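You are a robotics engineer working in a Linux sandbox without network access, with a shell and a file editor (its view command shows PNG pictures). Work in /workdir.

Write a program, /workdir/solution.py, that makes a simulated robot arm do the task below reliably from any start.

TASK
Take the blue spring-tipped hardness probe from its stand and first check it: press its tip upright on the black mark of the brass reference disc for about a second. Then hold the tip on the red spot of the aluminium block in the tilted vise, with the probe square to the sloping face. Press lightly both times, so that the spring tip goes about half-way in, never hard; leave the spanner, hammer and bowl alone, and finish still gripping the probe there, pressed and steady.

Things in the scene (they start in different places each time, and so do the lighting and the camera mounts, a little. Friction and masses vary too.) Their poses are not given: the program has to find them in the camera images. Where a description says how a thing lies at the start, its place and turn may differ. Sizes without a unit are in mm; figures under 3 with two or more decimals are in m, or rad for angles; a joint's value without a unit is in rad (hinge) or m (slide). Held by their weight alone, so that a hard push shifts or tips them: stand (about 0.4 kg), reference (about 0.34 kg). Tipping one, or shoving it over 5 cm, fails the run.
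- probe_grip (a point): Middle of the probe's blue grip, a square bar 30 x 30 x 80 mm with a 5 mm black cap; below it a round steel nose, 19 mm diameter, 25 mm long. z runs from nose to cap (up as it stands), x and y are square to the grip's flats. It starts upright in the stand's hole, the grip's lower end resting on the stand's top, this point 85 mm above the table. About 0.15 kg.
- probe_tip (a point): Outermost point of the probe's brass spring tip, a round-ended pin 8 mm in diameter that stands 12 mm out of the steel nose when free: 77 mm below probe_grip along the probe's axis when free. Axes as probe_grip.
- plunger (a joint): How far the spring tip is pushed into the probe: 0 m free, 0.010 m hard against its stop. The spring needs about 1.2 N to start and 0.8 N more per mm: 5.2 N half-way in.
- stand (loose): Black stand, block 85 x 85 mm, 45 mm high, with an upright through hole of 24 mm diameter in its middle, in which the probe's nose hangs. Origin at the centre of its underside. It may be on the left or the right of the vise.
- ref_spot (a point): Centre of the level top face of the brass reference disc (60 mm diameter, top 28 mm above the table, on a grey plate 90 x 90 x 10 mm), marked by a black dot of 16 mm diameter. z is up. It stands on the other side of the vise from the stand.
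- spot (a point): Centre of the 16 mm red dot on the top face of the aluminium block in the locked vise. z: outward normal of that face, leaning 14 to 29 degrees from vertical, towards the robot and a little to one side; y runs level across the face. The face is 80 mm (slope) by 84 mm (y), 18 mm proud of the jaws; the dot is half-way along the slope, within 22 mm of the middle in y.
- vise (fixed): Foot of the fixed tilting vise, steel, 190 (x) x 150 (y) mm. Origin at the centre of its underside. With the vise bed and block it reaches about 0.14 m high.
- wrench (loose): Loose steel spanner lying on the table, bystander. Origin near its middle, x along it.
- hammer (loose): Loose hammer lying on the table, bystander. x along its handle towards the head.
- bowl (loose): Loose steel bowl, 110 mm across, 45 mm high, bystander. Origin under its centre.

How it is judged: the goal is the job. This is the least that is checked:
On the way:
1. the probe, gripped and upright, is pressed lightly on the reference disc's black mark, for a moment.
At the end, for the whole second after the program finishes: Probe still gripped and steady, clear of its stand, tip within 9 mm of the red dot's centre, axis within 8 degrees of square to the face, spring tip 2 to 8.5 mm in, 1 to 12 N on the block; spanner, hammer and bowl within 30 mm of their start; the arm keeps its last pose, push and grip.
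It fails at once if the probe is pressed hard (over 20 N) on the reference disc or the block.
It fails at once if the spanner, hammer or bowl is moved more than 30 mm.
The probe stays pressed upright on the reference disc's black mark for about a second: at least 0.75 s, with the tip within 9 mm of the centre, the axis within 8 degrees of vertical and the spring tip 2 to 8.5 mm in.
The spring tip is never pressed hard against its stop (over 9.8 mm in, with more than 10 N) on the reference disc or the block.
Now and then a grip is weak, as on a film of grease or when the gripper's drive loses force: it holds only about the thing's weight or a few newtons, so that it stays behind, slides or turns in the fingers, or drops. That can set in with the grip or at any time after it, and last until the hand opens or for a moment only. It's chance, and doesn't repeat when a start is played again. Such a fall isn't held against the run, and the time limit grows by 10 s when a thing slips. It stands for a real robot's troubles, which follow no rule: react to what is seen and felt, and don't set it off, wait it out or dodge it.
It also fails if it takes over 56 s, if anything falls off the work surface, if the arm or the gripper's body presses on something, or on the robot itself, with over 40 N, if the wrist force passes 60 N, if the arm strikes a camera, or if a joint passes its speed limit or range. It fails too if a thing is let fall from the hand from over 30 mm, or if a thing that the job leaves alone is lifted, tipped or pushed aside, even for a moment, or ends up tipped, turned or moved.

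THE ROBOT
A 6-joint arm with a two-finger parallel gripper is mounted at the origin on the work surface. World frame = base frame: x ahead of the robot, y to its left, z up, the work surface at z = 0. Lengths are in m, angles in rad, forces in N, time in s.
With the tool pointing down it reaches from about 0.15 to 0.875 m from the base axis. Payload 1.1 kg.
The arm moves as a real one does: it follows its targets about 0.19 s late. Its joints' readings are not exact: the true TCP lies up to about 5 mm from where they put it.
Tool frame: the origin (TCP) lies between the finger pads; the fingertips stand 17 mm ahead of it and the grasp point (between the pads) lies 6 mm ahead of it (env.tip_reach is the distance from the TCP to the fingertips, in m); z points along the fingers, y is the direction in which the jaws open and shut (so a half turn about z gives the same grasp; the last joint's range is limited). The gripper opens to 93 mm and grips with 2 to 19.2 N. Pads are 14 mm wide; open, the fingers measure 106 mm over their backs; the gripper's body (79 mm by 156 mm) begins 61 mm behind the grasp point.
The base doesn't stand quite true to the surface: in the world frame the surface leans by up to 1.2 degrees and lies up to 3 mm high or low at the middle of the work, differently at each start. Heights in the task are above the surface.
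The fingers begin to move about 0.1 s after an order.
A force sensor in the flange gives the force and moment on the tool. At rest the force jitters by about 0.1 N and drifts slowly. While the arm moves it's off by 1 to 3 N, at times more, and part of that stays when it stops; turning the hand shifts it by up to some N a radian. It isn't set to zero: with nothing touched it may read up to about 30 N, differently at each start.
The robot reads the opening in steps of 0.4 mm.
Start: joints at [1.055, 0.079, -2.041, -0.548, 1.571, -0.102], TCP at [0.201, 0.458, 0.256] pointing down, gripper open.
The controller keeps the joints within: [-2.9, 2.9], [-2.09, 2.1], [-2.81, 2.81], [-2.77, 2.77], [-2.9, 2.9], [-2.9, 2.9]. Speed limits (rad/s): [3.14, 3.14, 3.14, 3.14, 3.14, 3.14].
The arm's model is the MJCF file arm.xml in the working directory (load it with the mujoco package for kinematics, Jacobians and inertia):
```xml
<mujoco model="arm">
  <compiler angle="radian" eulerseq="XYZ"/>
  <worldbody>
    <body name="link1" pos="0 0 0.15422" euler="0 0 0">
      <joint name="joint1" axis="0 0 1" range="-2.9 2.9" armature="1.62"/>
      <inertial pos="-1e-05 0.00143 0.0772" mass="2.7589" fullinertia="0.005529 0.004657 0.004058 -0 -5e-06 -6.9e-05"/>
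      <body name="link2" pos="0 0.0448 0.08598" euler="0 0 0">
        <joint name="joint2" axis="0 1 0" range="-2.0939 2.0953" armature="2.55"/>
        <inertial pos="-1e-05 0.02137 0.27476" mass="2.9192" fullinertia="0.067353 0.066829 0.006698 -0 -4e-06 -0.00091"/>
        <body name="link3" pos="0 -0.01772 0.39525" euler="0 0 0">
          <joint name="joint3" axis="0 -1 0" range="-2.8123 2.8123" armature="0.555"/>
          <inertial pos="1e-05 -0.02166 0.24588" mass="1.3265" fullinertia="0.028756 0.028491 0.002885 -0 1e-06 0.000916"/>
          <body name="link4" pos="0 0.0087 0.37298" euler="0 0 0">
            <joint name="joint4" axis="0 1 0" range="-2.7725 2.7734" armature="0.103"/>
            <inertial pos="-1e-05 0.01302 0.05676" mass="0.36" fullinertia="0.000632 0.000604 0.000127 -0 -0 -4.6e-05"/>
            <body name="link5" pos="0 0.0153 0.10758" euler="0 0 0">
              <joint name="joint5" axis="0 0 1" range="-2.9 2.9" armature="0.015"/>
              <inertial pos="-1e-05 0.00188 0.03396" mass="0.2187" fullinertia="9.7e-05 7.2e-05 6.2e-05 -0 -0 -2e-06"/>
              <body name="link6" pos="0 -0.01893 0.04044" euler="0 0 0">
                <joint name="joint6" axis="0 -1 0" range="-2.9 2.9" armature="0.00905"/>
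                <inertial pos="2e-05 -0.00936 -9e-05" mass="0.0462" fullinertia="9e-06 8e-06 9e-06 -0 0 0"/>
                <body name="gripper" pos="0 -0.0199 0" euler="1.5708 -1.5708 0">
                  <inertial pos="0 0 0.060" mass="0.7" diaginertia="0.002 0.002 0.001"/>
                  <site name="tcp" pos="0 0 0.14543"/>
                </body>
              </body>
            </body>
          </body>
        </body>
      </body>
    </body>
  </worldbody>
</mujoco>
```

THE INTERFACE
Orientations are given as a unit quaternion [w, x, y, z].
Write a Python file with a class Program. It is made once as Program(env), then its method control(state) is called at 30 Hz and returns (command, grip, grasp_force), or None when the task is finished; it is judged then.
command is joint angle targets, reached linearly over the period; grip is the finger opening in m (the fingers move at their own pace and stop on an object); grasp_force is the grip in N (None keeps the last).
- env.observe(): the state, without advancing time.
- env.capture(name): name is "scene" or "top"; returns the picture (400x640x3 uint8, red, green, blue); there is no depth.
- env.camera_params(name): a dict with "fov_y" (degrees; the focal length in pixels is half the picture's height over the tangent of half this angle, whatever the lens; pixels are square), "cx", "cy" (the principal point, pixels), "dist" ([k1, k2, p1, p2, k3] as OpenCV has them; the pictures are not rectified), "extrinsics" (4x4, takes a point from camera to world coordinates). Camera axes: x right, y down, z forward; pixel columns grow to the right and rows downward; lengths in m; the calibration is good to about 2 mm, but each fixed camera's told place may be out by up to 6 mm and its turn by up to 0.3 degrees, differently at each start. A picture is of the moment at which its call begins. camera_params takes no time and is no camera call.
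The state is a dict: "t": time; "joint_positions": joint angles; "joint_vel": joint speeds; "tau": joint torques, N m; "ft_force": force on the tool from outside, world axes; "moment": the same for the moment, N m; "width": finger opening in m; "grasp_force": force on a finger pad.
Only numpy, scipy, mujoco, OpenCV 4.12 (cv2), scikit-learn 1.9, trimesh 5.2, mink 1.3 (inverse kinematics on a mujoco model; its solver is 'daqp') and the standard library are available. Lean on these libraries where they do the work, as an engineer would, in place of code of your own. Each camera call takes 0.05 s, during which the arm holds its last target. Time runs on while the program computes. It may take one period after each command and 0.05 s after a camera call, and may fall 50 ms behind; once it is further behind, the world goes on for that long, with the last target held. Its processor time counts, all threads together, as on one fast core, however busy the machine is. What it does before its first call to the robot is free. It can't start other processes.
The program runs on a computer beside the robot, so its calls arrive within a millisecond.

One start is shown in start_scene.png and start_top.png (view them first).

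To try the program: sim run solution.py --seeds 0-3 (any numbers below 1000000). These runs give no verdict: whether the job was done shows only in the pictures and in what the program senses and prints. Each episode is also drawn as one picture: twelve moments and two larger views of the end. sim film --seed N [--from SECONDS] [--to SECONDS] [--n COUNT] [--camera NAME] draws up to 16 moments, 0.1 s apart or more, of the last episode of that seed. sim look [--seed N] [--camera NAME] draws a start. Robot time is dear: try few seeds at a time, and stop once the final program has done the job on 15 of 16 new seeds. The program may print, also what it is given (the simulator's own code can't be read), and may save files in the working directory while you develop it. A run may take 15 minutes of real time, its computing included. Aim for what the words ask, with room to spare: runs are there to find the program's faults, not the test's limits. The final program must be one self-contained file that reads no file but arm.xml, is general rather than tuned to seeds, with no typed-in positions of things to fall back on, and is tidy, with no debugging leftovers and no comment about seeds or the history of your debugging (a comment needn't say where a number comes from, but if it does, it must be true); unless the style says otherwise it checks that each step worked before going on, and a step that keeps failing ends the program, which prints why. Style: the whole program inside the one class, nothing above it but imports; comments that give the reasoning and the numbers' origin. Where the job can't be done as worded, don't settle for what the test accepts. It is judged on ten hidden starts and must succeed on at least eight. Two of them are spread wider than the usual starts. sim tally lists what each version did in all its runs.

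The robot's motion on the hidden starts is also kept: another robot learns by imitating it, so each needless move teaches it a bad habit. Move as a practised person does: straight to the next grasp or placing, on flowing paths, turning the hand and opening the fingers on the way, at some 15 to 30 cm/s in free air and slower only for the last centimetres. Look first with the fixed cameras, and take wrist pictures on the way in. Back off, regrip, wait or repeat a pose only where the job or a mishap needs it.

View /workdir/start_scene.png

View /workdir/start_top.png

```bash
cd /workdir; ls -la; cat arm.xml | head -5; sim --help; sim run --help; sim look --help; sim film --help; nproc
```

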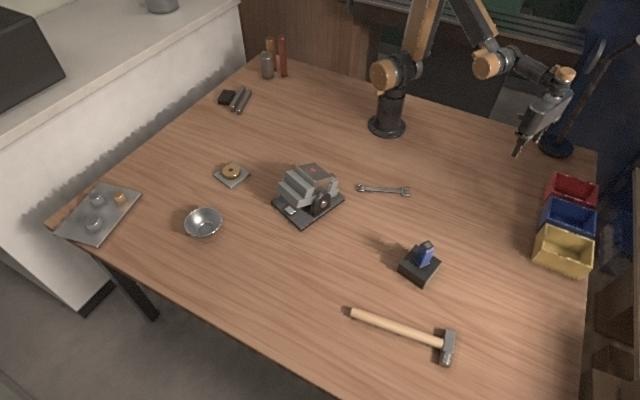

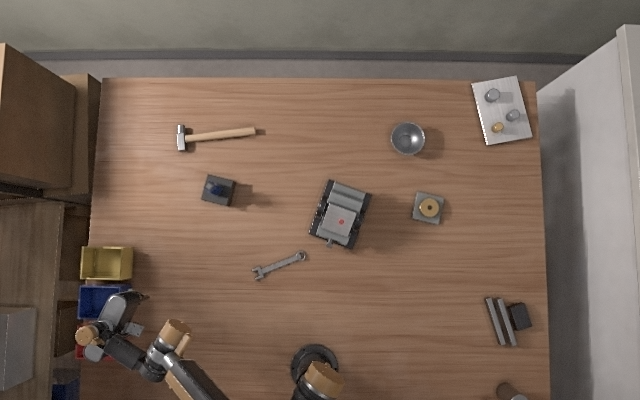

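```text
total 672
drwxr-xr-x  3 agent agent   4096 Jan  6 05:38 .
drwxr-xr-x 23 root  root    4096 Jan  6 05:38 ..
-rw-r--r--  1 agent agent   2072 Jan  1  1970 arm.xml
drwxr-xr-x  2 agent agent   4096 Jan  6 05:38 pics
-rw-r--r--  1 agent agent 345716 Jan  1  1970 start_scene.png
-rw-r--r--  1 agent agent 323421 Jan  1  1970 start_top.png
<mujoco model="arm">
  <compiler angle="radian" eulerseq="XYZ"/>
  <worldbody>
    <body name="link1" pos="0 0 0.15422" euler="0 0 0">
      <joint name="joint1" axis="0 0 1" range="-2.9 2.9" armature="1.62"/>
usage: sim [-h] {run,look,film,tally} ...

positional arguments:
  {run,look,film,tally}

options:
  -h, --help            show this help message and exit
usage: sim run [-h] [--seeds SEEDS] [--film] program

positional arguments:
  program

options:
  -h, --help     show this help message and exit
  --seeds SEEDS
  --film
usage: sim look [-h] [--seed SEED] [--camera CAMERA]

options:
  -h, --help       show this help message and exit
  --seed SEED
  --camera CAMERA
usage: sim film [-h] [--seed SEED] [--from START] [--to STOP] [--n N]
                [--camera CAMERA]

options:
  -h, --help       show this help message and exit
  --seed SEED
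  --from START
  --to STOP
  --n N
  --camera CAMERA
4
```

```bash
cd /workdir; ls -la . pics; sim tally; time sim look --seed 1; sim look --seed 1 --camera top; ls -la pics; python -c "
import cv2
for n,b in (('scene',(190,140,470,300)),('top',(180,130,460,290))):
    im=cv2.imread(f'start_{n}.png')[b[1]:b[3],b[0]:b[2]]
    cv2.imwrite(f'/tmp/z_{n}.png',cv2.resize(im,None,fx=5,fy=5,interpolation=cv2.INTER_CUBIC))
"
```

View /tmp/z_scene.png

View /tmp/z_top.png

```text
.:
total 672
drwxr-xr-x  3 agent agent   4096 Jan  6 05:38 .
drwxr-xr-x 23 root  root    4096 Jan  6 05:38 ..
-rw-r--r--  1 agent agent   2072 Jan  1  1970 arm.xml
drwxr-xr-x  2 agent agent   4096 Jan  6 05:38 pics
-rw-r--r--  1 agent agent 345716 Jan  1  1970 start_scene.png
-rw-r--r--  1 agent agent 323421 Jan  1  1970 start_top.png

pics:
total 8
drwxr-xr-x 2 agent agent 4096 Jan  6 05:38 .
drwxr-xr-x 3 agent agent 4096 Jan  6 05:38 ..
no runs yet
picture: /workdir/pics/look_1.png
picture: /workdir/pics/look_2.png
total 652
drwxr-xr-x 2 agent agent   4096 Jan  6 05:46 .
drwxr-xr-x 3 agent agent   4096 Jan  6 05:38 ..
-rw-r--r-- 1 agent agent 334628 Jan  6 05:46 look_1.png
-rw-r--r-- 1 agent agent 322275 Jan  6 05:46 look_2.png

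real	0m2.732s
user	0m0.046s
sys	0m0.002s
```

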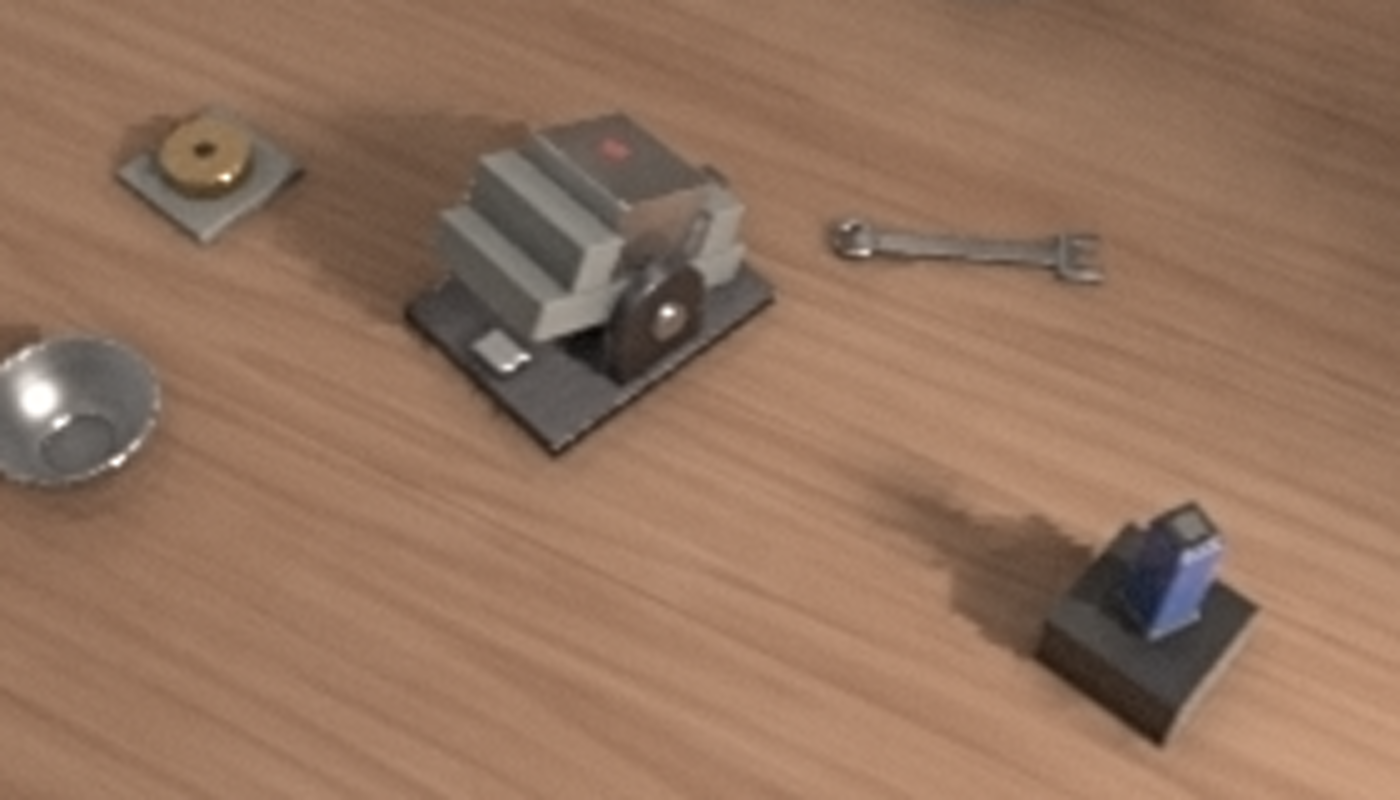

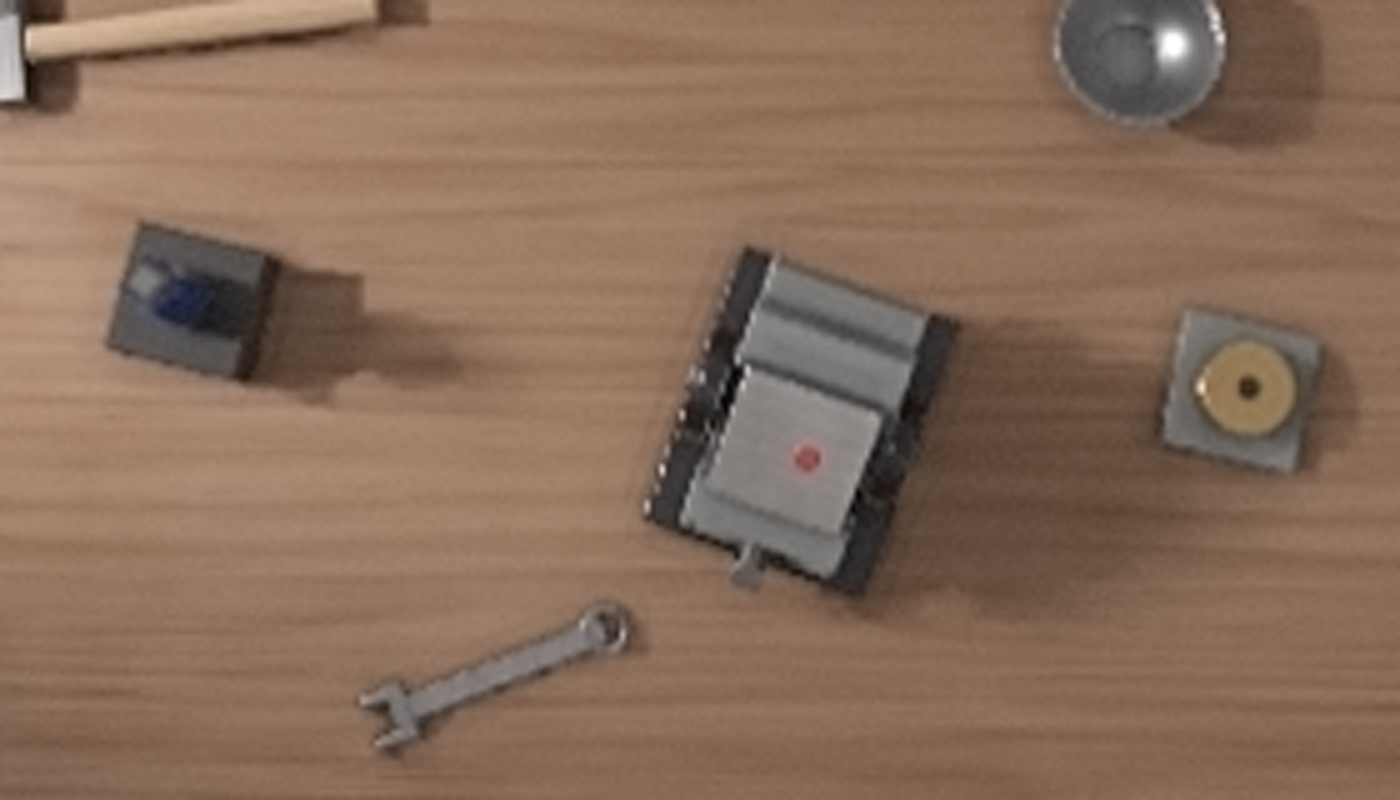

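```bash
cd /workdir; mkdir -p data dev; cat > dev/grab.py <<'E'
import numpy as np, pickle, time
class Program:
    def __init__(s, env): s.env=env
    def control(s, st):
        e=s.env; d={'state':st}
        for n in ('scene','top'):
            d[n]=[e.capture(n) for _ in range(3)]; d[n+'_p']=e.camera_params(n)
        name='data/g_%d.pkl'%(int(abs(d['top_p']['extrinsics'][0][3])*1e9)%10**7)
        pickle.dump(d,open(name,'wb')); print('FILE',name, e.tip_reach, [a for a in dir(e) if a[0]!='_'])
        return None
E
time sim run dev/grab.py --seeds 0-11 | tee /tmp/grab.log; ls data
```

```text
seed 0: ran (1.6 s)
  peaks (forces smoothed over 0.04 s; joint_speed as a share of its limit): {'wrist_N': 0.03, 'joint_speed': 0.0}
  printed:
    FILE data/g_9135576.pkl 0.017 ['IKError', 'camera_params', 'capture', 'observe', 'tip_reach']
seed 1: ran (1.6 s)
  peaks (forces smoothed over 0.04 s; joint_speed as a share of its limit): {'wrist_N': 0.02, 'joint_speed': 0.0}
  printed:
    FILE data/g_1111876.pkl 0.017 ['IKError', 'camera_params', 'capture', 'observe', 'tip_reach']
seed 2: ran (1.6 s)
  peaks (forces smoothed over 0.04 s; joint_speed as a share of its limit): {'wrist_N': 0.05, 'joint_speed': 0.0}
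  printed:
    FILE data/g_7145778.pkl 0.017 ['IKError', 'camera_params', 'capture', 'observe', 'tip_reach']
seed 3: ran (1.6 s)
  peaks (forces smoothed over 0.04 s; joint_speed as a share of its limit): {'wrist_N': 0.04, 'joint_speed': 0.0}
  printed:
    FILE data/g_699480.pkl 0.017 ['IKError', 'camera_params', 'capture', 'observe', 'tip_reach']
seed 4: ran (1.6 s)
  peaks (forces smoothed over 0.04 s; joint_speed as a share of its limit): {'wrist_N': 0.02, 'joint_speed': 0.0}
  printed:
    FILE data/g_7646662.pkl 0.017 ['IKError', 'camera_params', 'capture', 'observe', 'tip_reach']
seed 5: ran (1.6 s)
  peaks (forces smoothed over 0.04 s; joint_speed as a share of its limit): {'wrist_N': 0.01, 'joint_speed': 0.0}
  printed:
    FILE data/g_2543281.pkl 0.017 ['IKError', 'camera_params', 'capture', 'observe', 'tip_reach']
seed 6: ran (1.6 s)
  peaks (forces smoothed over 0.04 s; joint_speed as a share of its limit): {'wrist_N': 0.01, 'joint_speed': 0.0}
  printed:
    FILE data/g_6752393.pkl 0.017 ['IKError', 'camera_params', 'capture', 'observe', 'tip_reach']
seed 7: ran (1.6 s)
  peaks (forces smoothed over 0.04 s; joint_speed as a share of its limit): {'wrist_N': 0.02, 'joint_speed': 0.0}
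  printed:
    FILE data/g_7818184.pkl 0.017 ['IKError', 'camera_params', 'capture', 'observe', 'tip_reach']
seed 8: ran (1.6 s)
  peaks (forces smoothed over 0.04 s; joint_speed as a share of its limit): {'wrist_N': 0.03, 'joint_speed': 0.0}
  printed:
    FILE data/g_338088.pkl 0.017 ['IKError', 'camera_params', 'capture', 'observe', 'tip_reach']
seed 9: ran (1.6 s)
  peaks (forces smoothed over 0.04 s; joint_speed as a share of its limit): {'wrist_N': 0.05, 'joint_speed': 0.0}
  printed:
    FILE data/g_8496269.pkl 0.017 ['IKError', 'camera_params', 'capture', 'observe', 'tip_reach']
seed 10: ran (1.6 s)
  peaks (forces smoothed over 0.04 s; joint_speed as a share of its limit): {'wrist_N': 0.01, 'joint_speed': 0.0}
  printed:
    FILE data/g_5273807.pkl 0.017 ['IKError', 'camera_params', 'capture', 'observe', 'tip_reach']
seed 11: ran (1.6 s)
  peaks (forces smoothed over 0.04 s; joint_speed as a share of its limit): {'wrist_N': 0.01, 'joint_speed': 0.0}
  printed:
    FILE data/g_8356224.pkl 0.017 ['IKError', 'camera_params', 'capture', 'observe', 'tip_reach']
12 run
g_1111876.pkl
g_2543281.pkl
g_338088.pkl
g_5273807.pkl
g_6752393.pkl
g_699480.pkl
g_7145778.pkl
g_7646662.pkl
g_7818184.pkl
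g_8356224.pkl
g_8496269.pkl
g_9135576.pkl

real	0m20.239s
user	0m0.038s
sys	0m0.018s
```

```bash
cd /workdir; i=0; for f in $(grep -o 'data/g_[0-9]*.pkl' /tmp/grab.log); do mv $f data/s$i.pkl; i=$((i+1)); done; ls data pics; python -c "
import pickle,numpy as np,cv2
np.set_printoptions(precision=4,suppress=True)
D=[pickle.load(open(f'data/s{i}.pkl','rb')) for i in range(12)]
for d in D[:3]:
    print(d['state']);print(d['scene_p']);print(d['top_p']); print(np.std(d['top'][0].astype(float)-d['top'][1]))
for n,b in (('scene',(130,90,530,340)),('top',(120,80,520,330))):
    ims=[d[n][0][b[1]:b[3],b[0]:b[2],::-1] for d in D]
    cv2.imwrite(f'/tmp/m_{n}.png',cv2.resize(np.vstack([np.hstack(ims[i:i+3]) for i in range(0,12,3)]),None,fx=1.5,fy=1.5,interpolation=cv2.INTER_CUBIC))
"
```

View /tmp/m_scene.png

View /tmp/m_top.png

```text
data:
s0.pkl
s1.pkl
s10.pkl
s11.pkl
s2.pkl
s3.pkl
s4.pkl
s5.pkl
s6.pkl
s7.pkl
s8.pkl
s9.pkl

pics:
look_1.png
look_2.png
{'t': 0.0, 'joint_positions': array([ 1.0547,  0.0793, -2.0417, -0.5476,  1.5708, -0.1023]), 'joint_vel': array([ 0.0012, -0.001 , -0.0029, -0.002 , -0.0028, -0.0002]), 'tau': array([-0.0241, -9.9771,  8.444 , -1.6658, -0.007 ,  0.0064]), 'ft_force': array([ 2.4231,  4.2563, -7.1037]), 'moment': array([ 0.1024, -0.1368, -0.0464]), 'grasp_force': 0.0, 'width': 0.093234}
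{'fov_y': 56.36229931179151, 'cx': 323.24079638502246, 'cy': 199.46679284755396, 'dist': array([-0.0129,  0.    ,  0.    ,  0.    ,  0.    ]), 'extrinsics': array([[-0.4743,  0.6795, -0.5597,  1.1248],
       [ 0.8802,  0.3787, -0.2861,  0.3018],
       [ 0.0176, -0.6284, -0.7777,  0.9515],
       [ 0.    ,  0.    ,  0.    ,  1.    ]])}
{'fov_y': 54.57267982690544, 'cx': 321.50262114194805, 'cy': 194.96826669515156, 'dist': array([-0.0441,  0.    ,  0.    ,  0.    ,  0.    ]), 'extrinsics': array([[-0.0073, -0.9941,  0.1082,  0.3991],
       [-0.9999,  0.0083,  0.0082, -0.0394],
       [-0.0091, -0.1082, -0.9941,  1.2352],
       [ 0.    ,  0.    ,  0.    ,  1.    ]])}
2.0440202922224353
{'t': 0.0, 'joint_positions': array([ 1.0547,  0.0792, -2.0417, -0.5476,  1.5708, -0.1023]), 'joint_vel': array([-0.0002,  0.0008, -0.003 ,  0.0002,  0.0029,  0.0023]), 'tau': array([-0.15  , -9.7509,  8.5411, -1.6753,  0.006 ,  0.0149]), 'ft_force': array([ 0.5231, -4.3435, -1.8395]), 'moment': array([-0.04  ,  0.0212, -0.0515]), 'grasp_force': 0.0, 'width': 0.093234}
{'fov_y': 56.36229931179151, 'cx': 323.24079638502246, 'cy': 199.46679284755396, 'dist': array([-0.0129,  0.    ,  0.    ,  0.    ,  0.    ]), 'extrinsics': array([[-0.4381,  0.6783, -0.5899,  1.1426],
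       [ 0.8989,  0.339 , -0.2776,  0.2897],
       [ 0.0117, -0.6519, -0.7582,  0.8979],
       [ 0.    ,  0.    ,  0.    ,  1.    ]])}
{'fov_y': 54.57267982690544, 'cx': 321.50262114194805, 'cy': 194.96826669515156, 'dist': array([-0.0441,  0.    ,  0.    ,  0.    ,  0.    ]), 'extrinsics': array([[-0.0204, -0.9947,  0.1004,  0.4011],
       [-0.9998,  0.0204, -0.0016, -0.014 ],
       [-0.0005, -0.1005, -0.9949,  1.2563],
       [ 0.    ,  0.    ,  0.    ,  1.    ]])}
2.304550900506571
{'t': 0.0, 'joint_positions': array([ 1.0547,  0.0789, -2.0417, -0.5476,  1.5708, -0.1023]), 'joint_vel': array([-0.0009, -0.0046,  0.0017,  0.0004,  0.0015, -0.0023]), 'tau': array([  0.0067, -12.5765,   8.4247,  -1.6627,  -0.0043,  -0.0117]), 'ft_force': array([-0.1848, -1.4201, -6.1723]), 'moment': array([ 0.058 ,  0.0817, -0.0197]), 'grasp_force': 0.0, 'width': 0.093234}
{'fov_y': 56.36229931179151, 'cx': 323.24079638502246, 'cy': 199.46679284755396, 'dist': array([-0.0129,  0.    ,  0.    ,  0.    ,  0.    ]), 'extrinsics': array([[-0.4713,  0.6818, -0.5595,  1.1399],
       [ 0.8819,  0.3614, -0.3026,  0.3069],
       [-0.0041, -0.6361, -0.7716,  0.9365],
       [ 0.    ,  0.    ,  0.    ,  1.    ]])}
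{'fov_y': 54.57267982690544, 'cx': 321.50262114194805, 'cy': 194.96826669515156, 'dist': array([-0.0441,  0.    ,  0.    ,  0.    ,  0.    ]), 'extrinsics': array([[ 0.0121, -0.9932,  0.1161,  0.3871],
       [-0.9998, -0.0134, -0.0112, -0.0164],
       [ 0.0127, -0.1159, -0.9932,  1.2603],
       [ 0.    ,  0.    ,  0.    ,  1.    ]])}
2.3451917360077514
```

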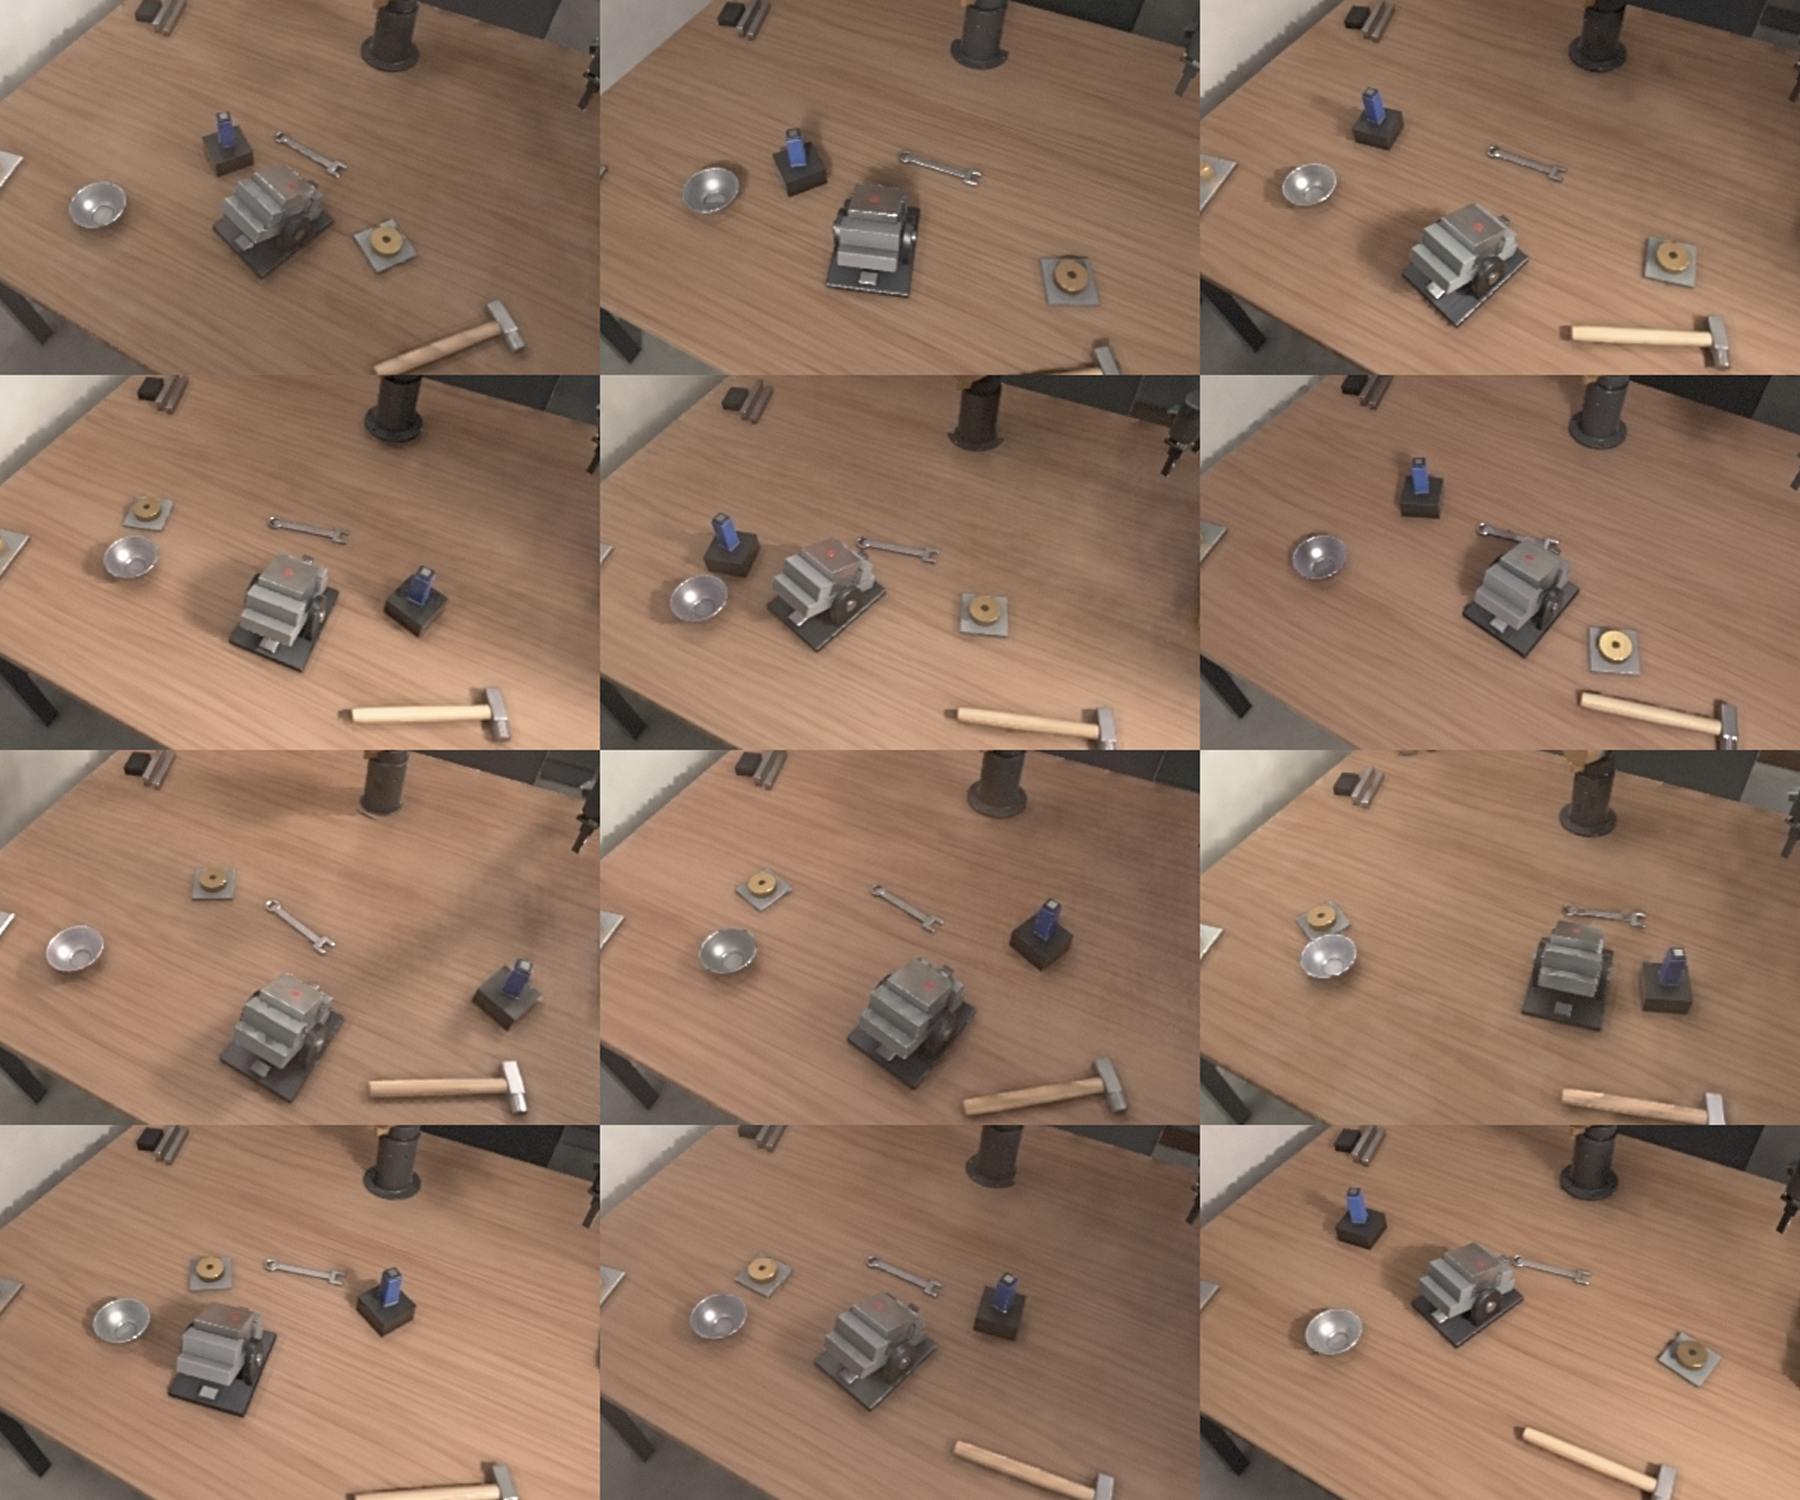

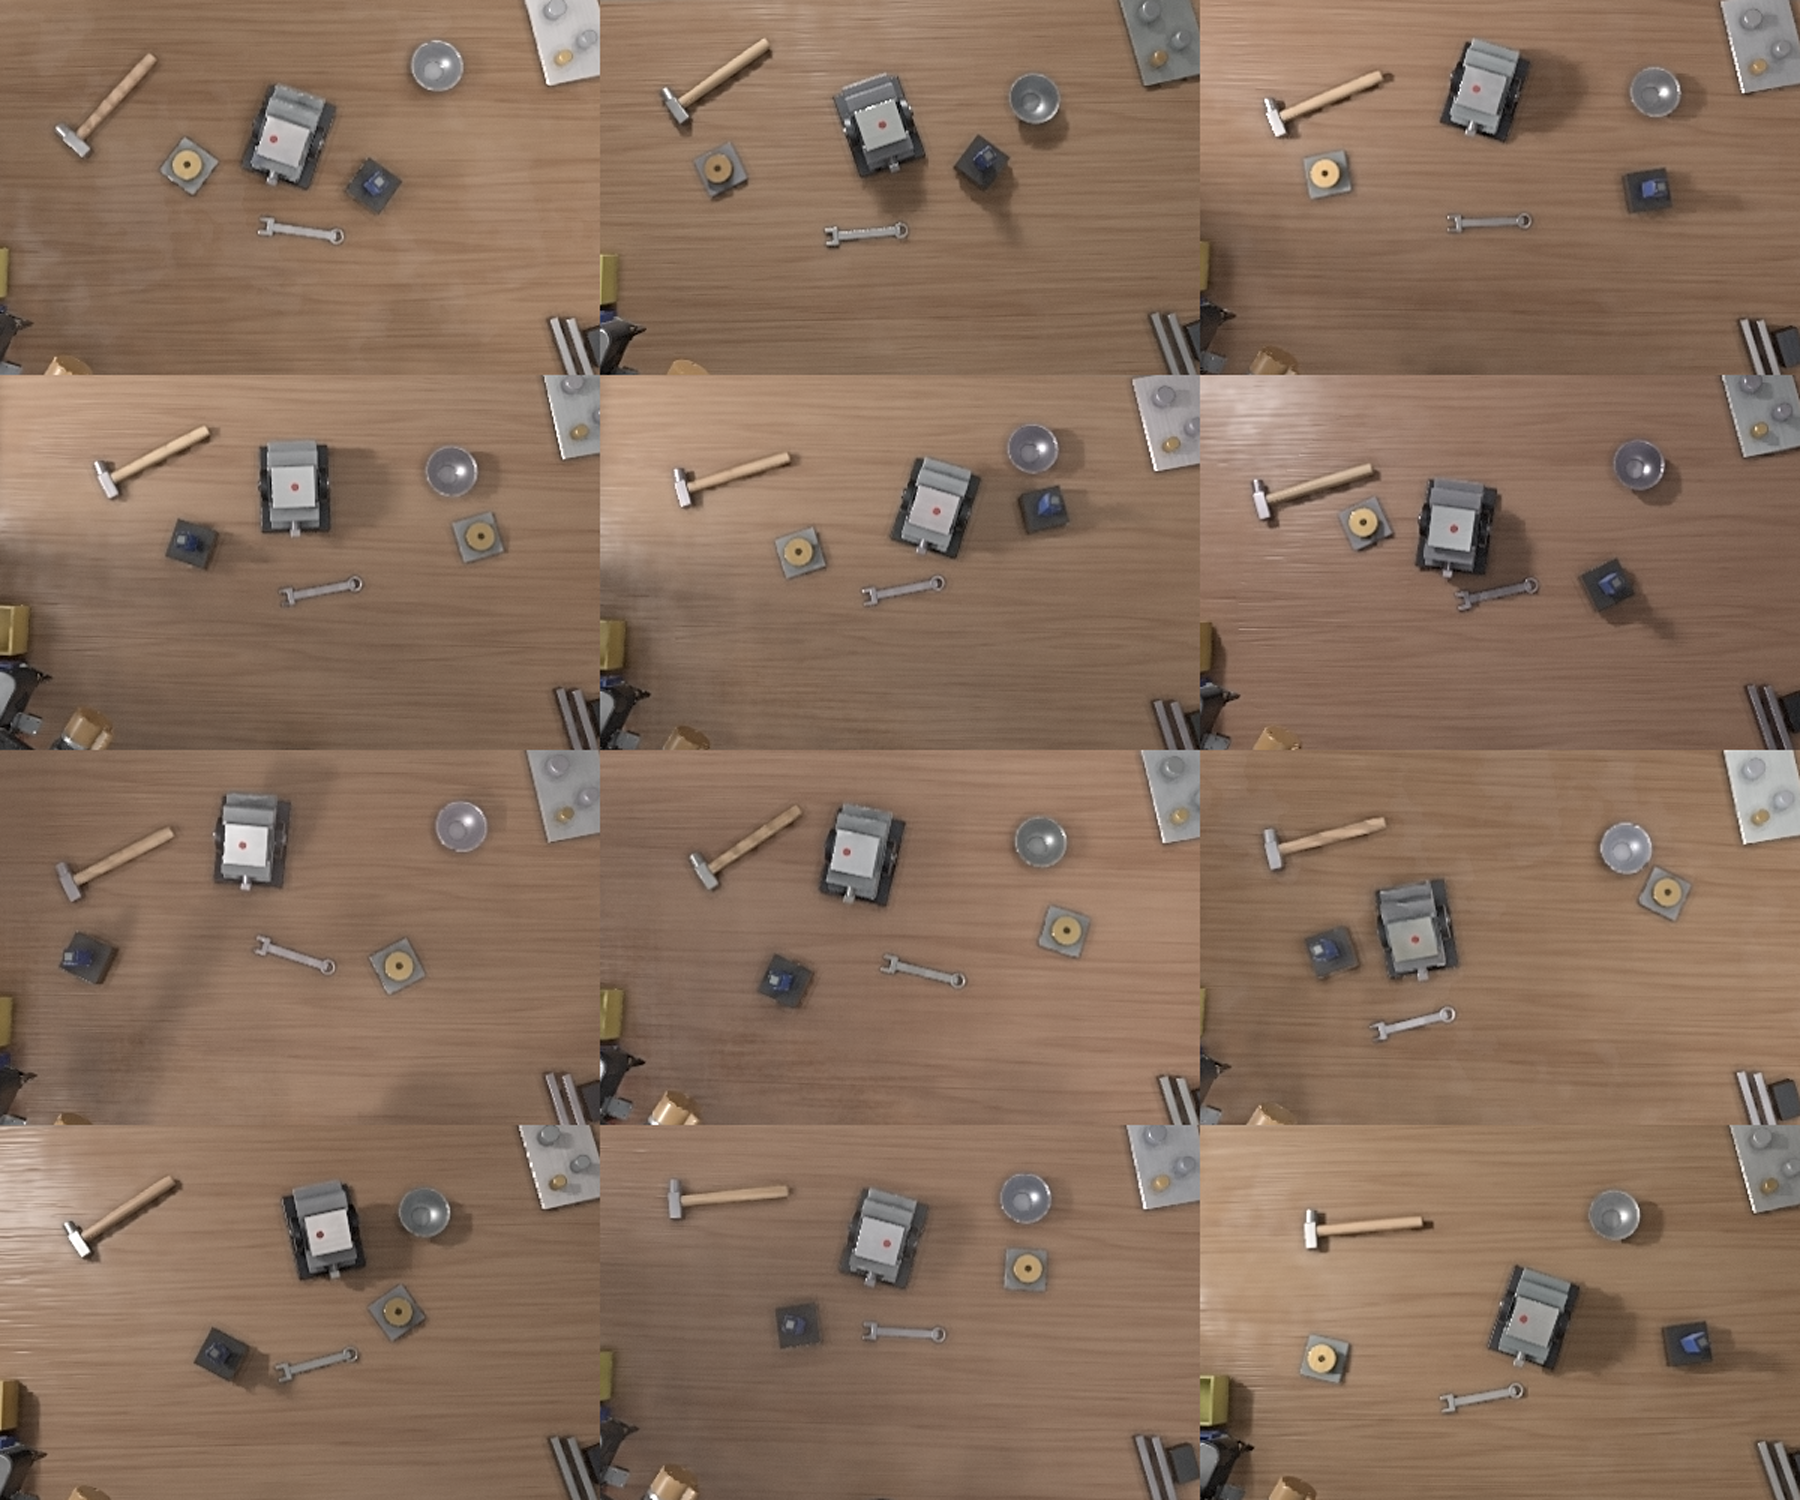

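```bash
cd /workdir; cat > dev/c.py <<'E'
import pickle,numpy as np,cv2,glob
np.set_printoptions(precision=4,suppress=True,linewidth=170)
D=[pickle.load(open(f'data/s{i}.pkl','rb')) for i in range(12)]
def proj(p,X):
    E=p['extrinsics']; f=200/np.tan(np.radians(p['fov_y'])/2)
    c=(np.asarray(X)-E[:3,3])@E[:3,:3]; u=c[...,:2]/c[...,2:]
    return u*(1+p['dist'][0]*(u*u).sum(-1,keepdims=True))*f+[p['cx'],p['cy']]
def ray(p,uv):
    f=200/np.tan(np.radians(p['fov_y'])/2);K=np.array([[f,0,p['cx']],[0,f,p['cy']],[0,0,1]])
    u=cv2.undistortPoints(np.array([[uv]],float),K,p['dist'])[0,0]; d=p['extrinsics'][:3,:3]@np.r_[u,1]
    return p['extrinsics'][:3,3],d/np.linalg.norm(d)
def onz(p,uv,z):
    o,d=ray(p,uv); return o+d*(z-o[2])/d[2]
def m2p(i,x,y): return ((x-600*(i%3))/1.5+120,(y-375*(i//3))/1.5+80)
SP=[(274,139),(882,125),(1476,89),(295,487),(936,511),(1453,528),(242,845),(846,852),(1415,939),(320,1235),(886,1243),(1523,1319)]
RF=[(186,164),(718,168),(1324,173),(480,536),(798,552),(1362,522),(399,966),(1066,930),(1667,892),(398,1311),(1028,1268),(1321,1358)]
ST=[(374,186),(982,162),(1648,190),(191,544),(1044,509),(1607,586),(88,957),(785,980),(1330,951),(221,1354),(798,1325),(1689,1344)]
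def crop(im,uv,r,k,interp=cv2.INTER_NEAREST):
    u,v=np.round(uv).astype(int); return cv2.resize(im[v-r:v+r,u-r:u+r],None,fx=k,fy=k,interpolation=interp)
E
cat > /tmp/a.py <<'E'
import sys;sys.path.insert(0,'dev')
from c import *
T=[];V=[]
for i,d in enumerate(D):
    s=onz(d['top_p'],m2p(i,*ST[i]),.045);s[2]=.075
    T.append(np.hstack([crop(d[n][0],proj(d[n+'_p'],s),24,6) for n in('scene','top')]))
    s=onz(d['top_p'],m2p(i,*SP[i]),.13)+[.03,0,-.06]
    V.append(np.hstack([crop(d[n][0],proj(d[n+'_p'],s),46,10,cv2.INTER_CUBIC) for n in('scene','top')]))
g=lambda a:(255*(a/255.)**.7).astype(np.uint8)[...,::-1]
cv2.imwrite('/tmp/a.png',g(np.vstack([np.hstack(T[i:i+3]) for i in range(0,12,3)])))
cv2.imwrite('/tmp/b.png',g(np.vstack([V[2],V[9]])))
E
python /tmp/a.py
```

View /tmp/a.png

View /tmp/b.png

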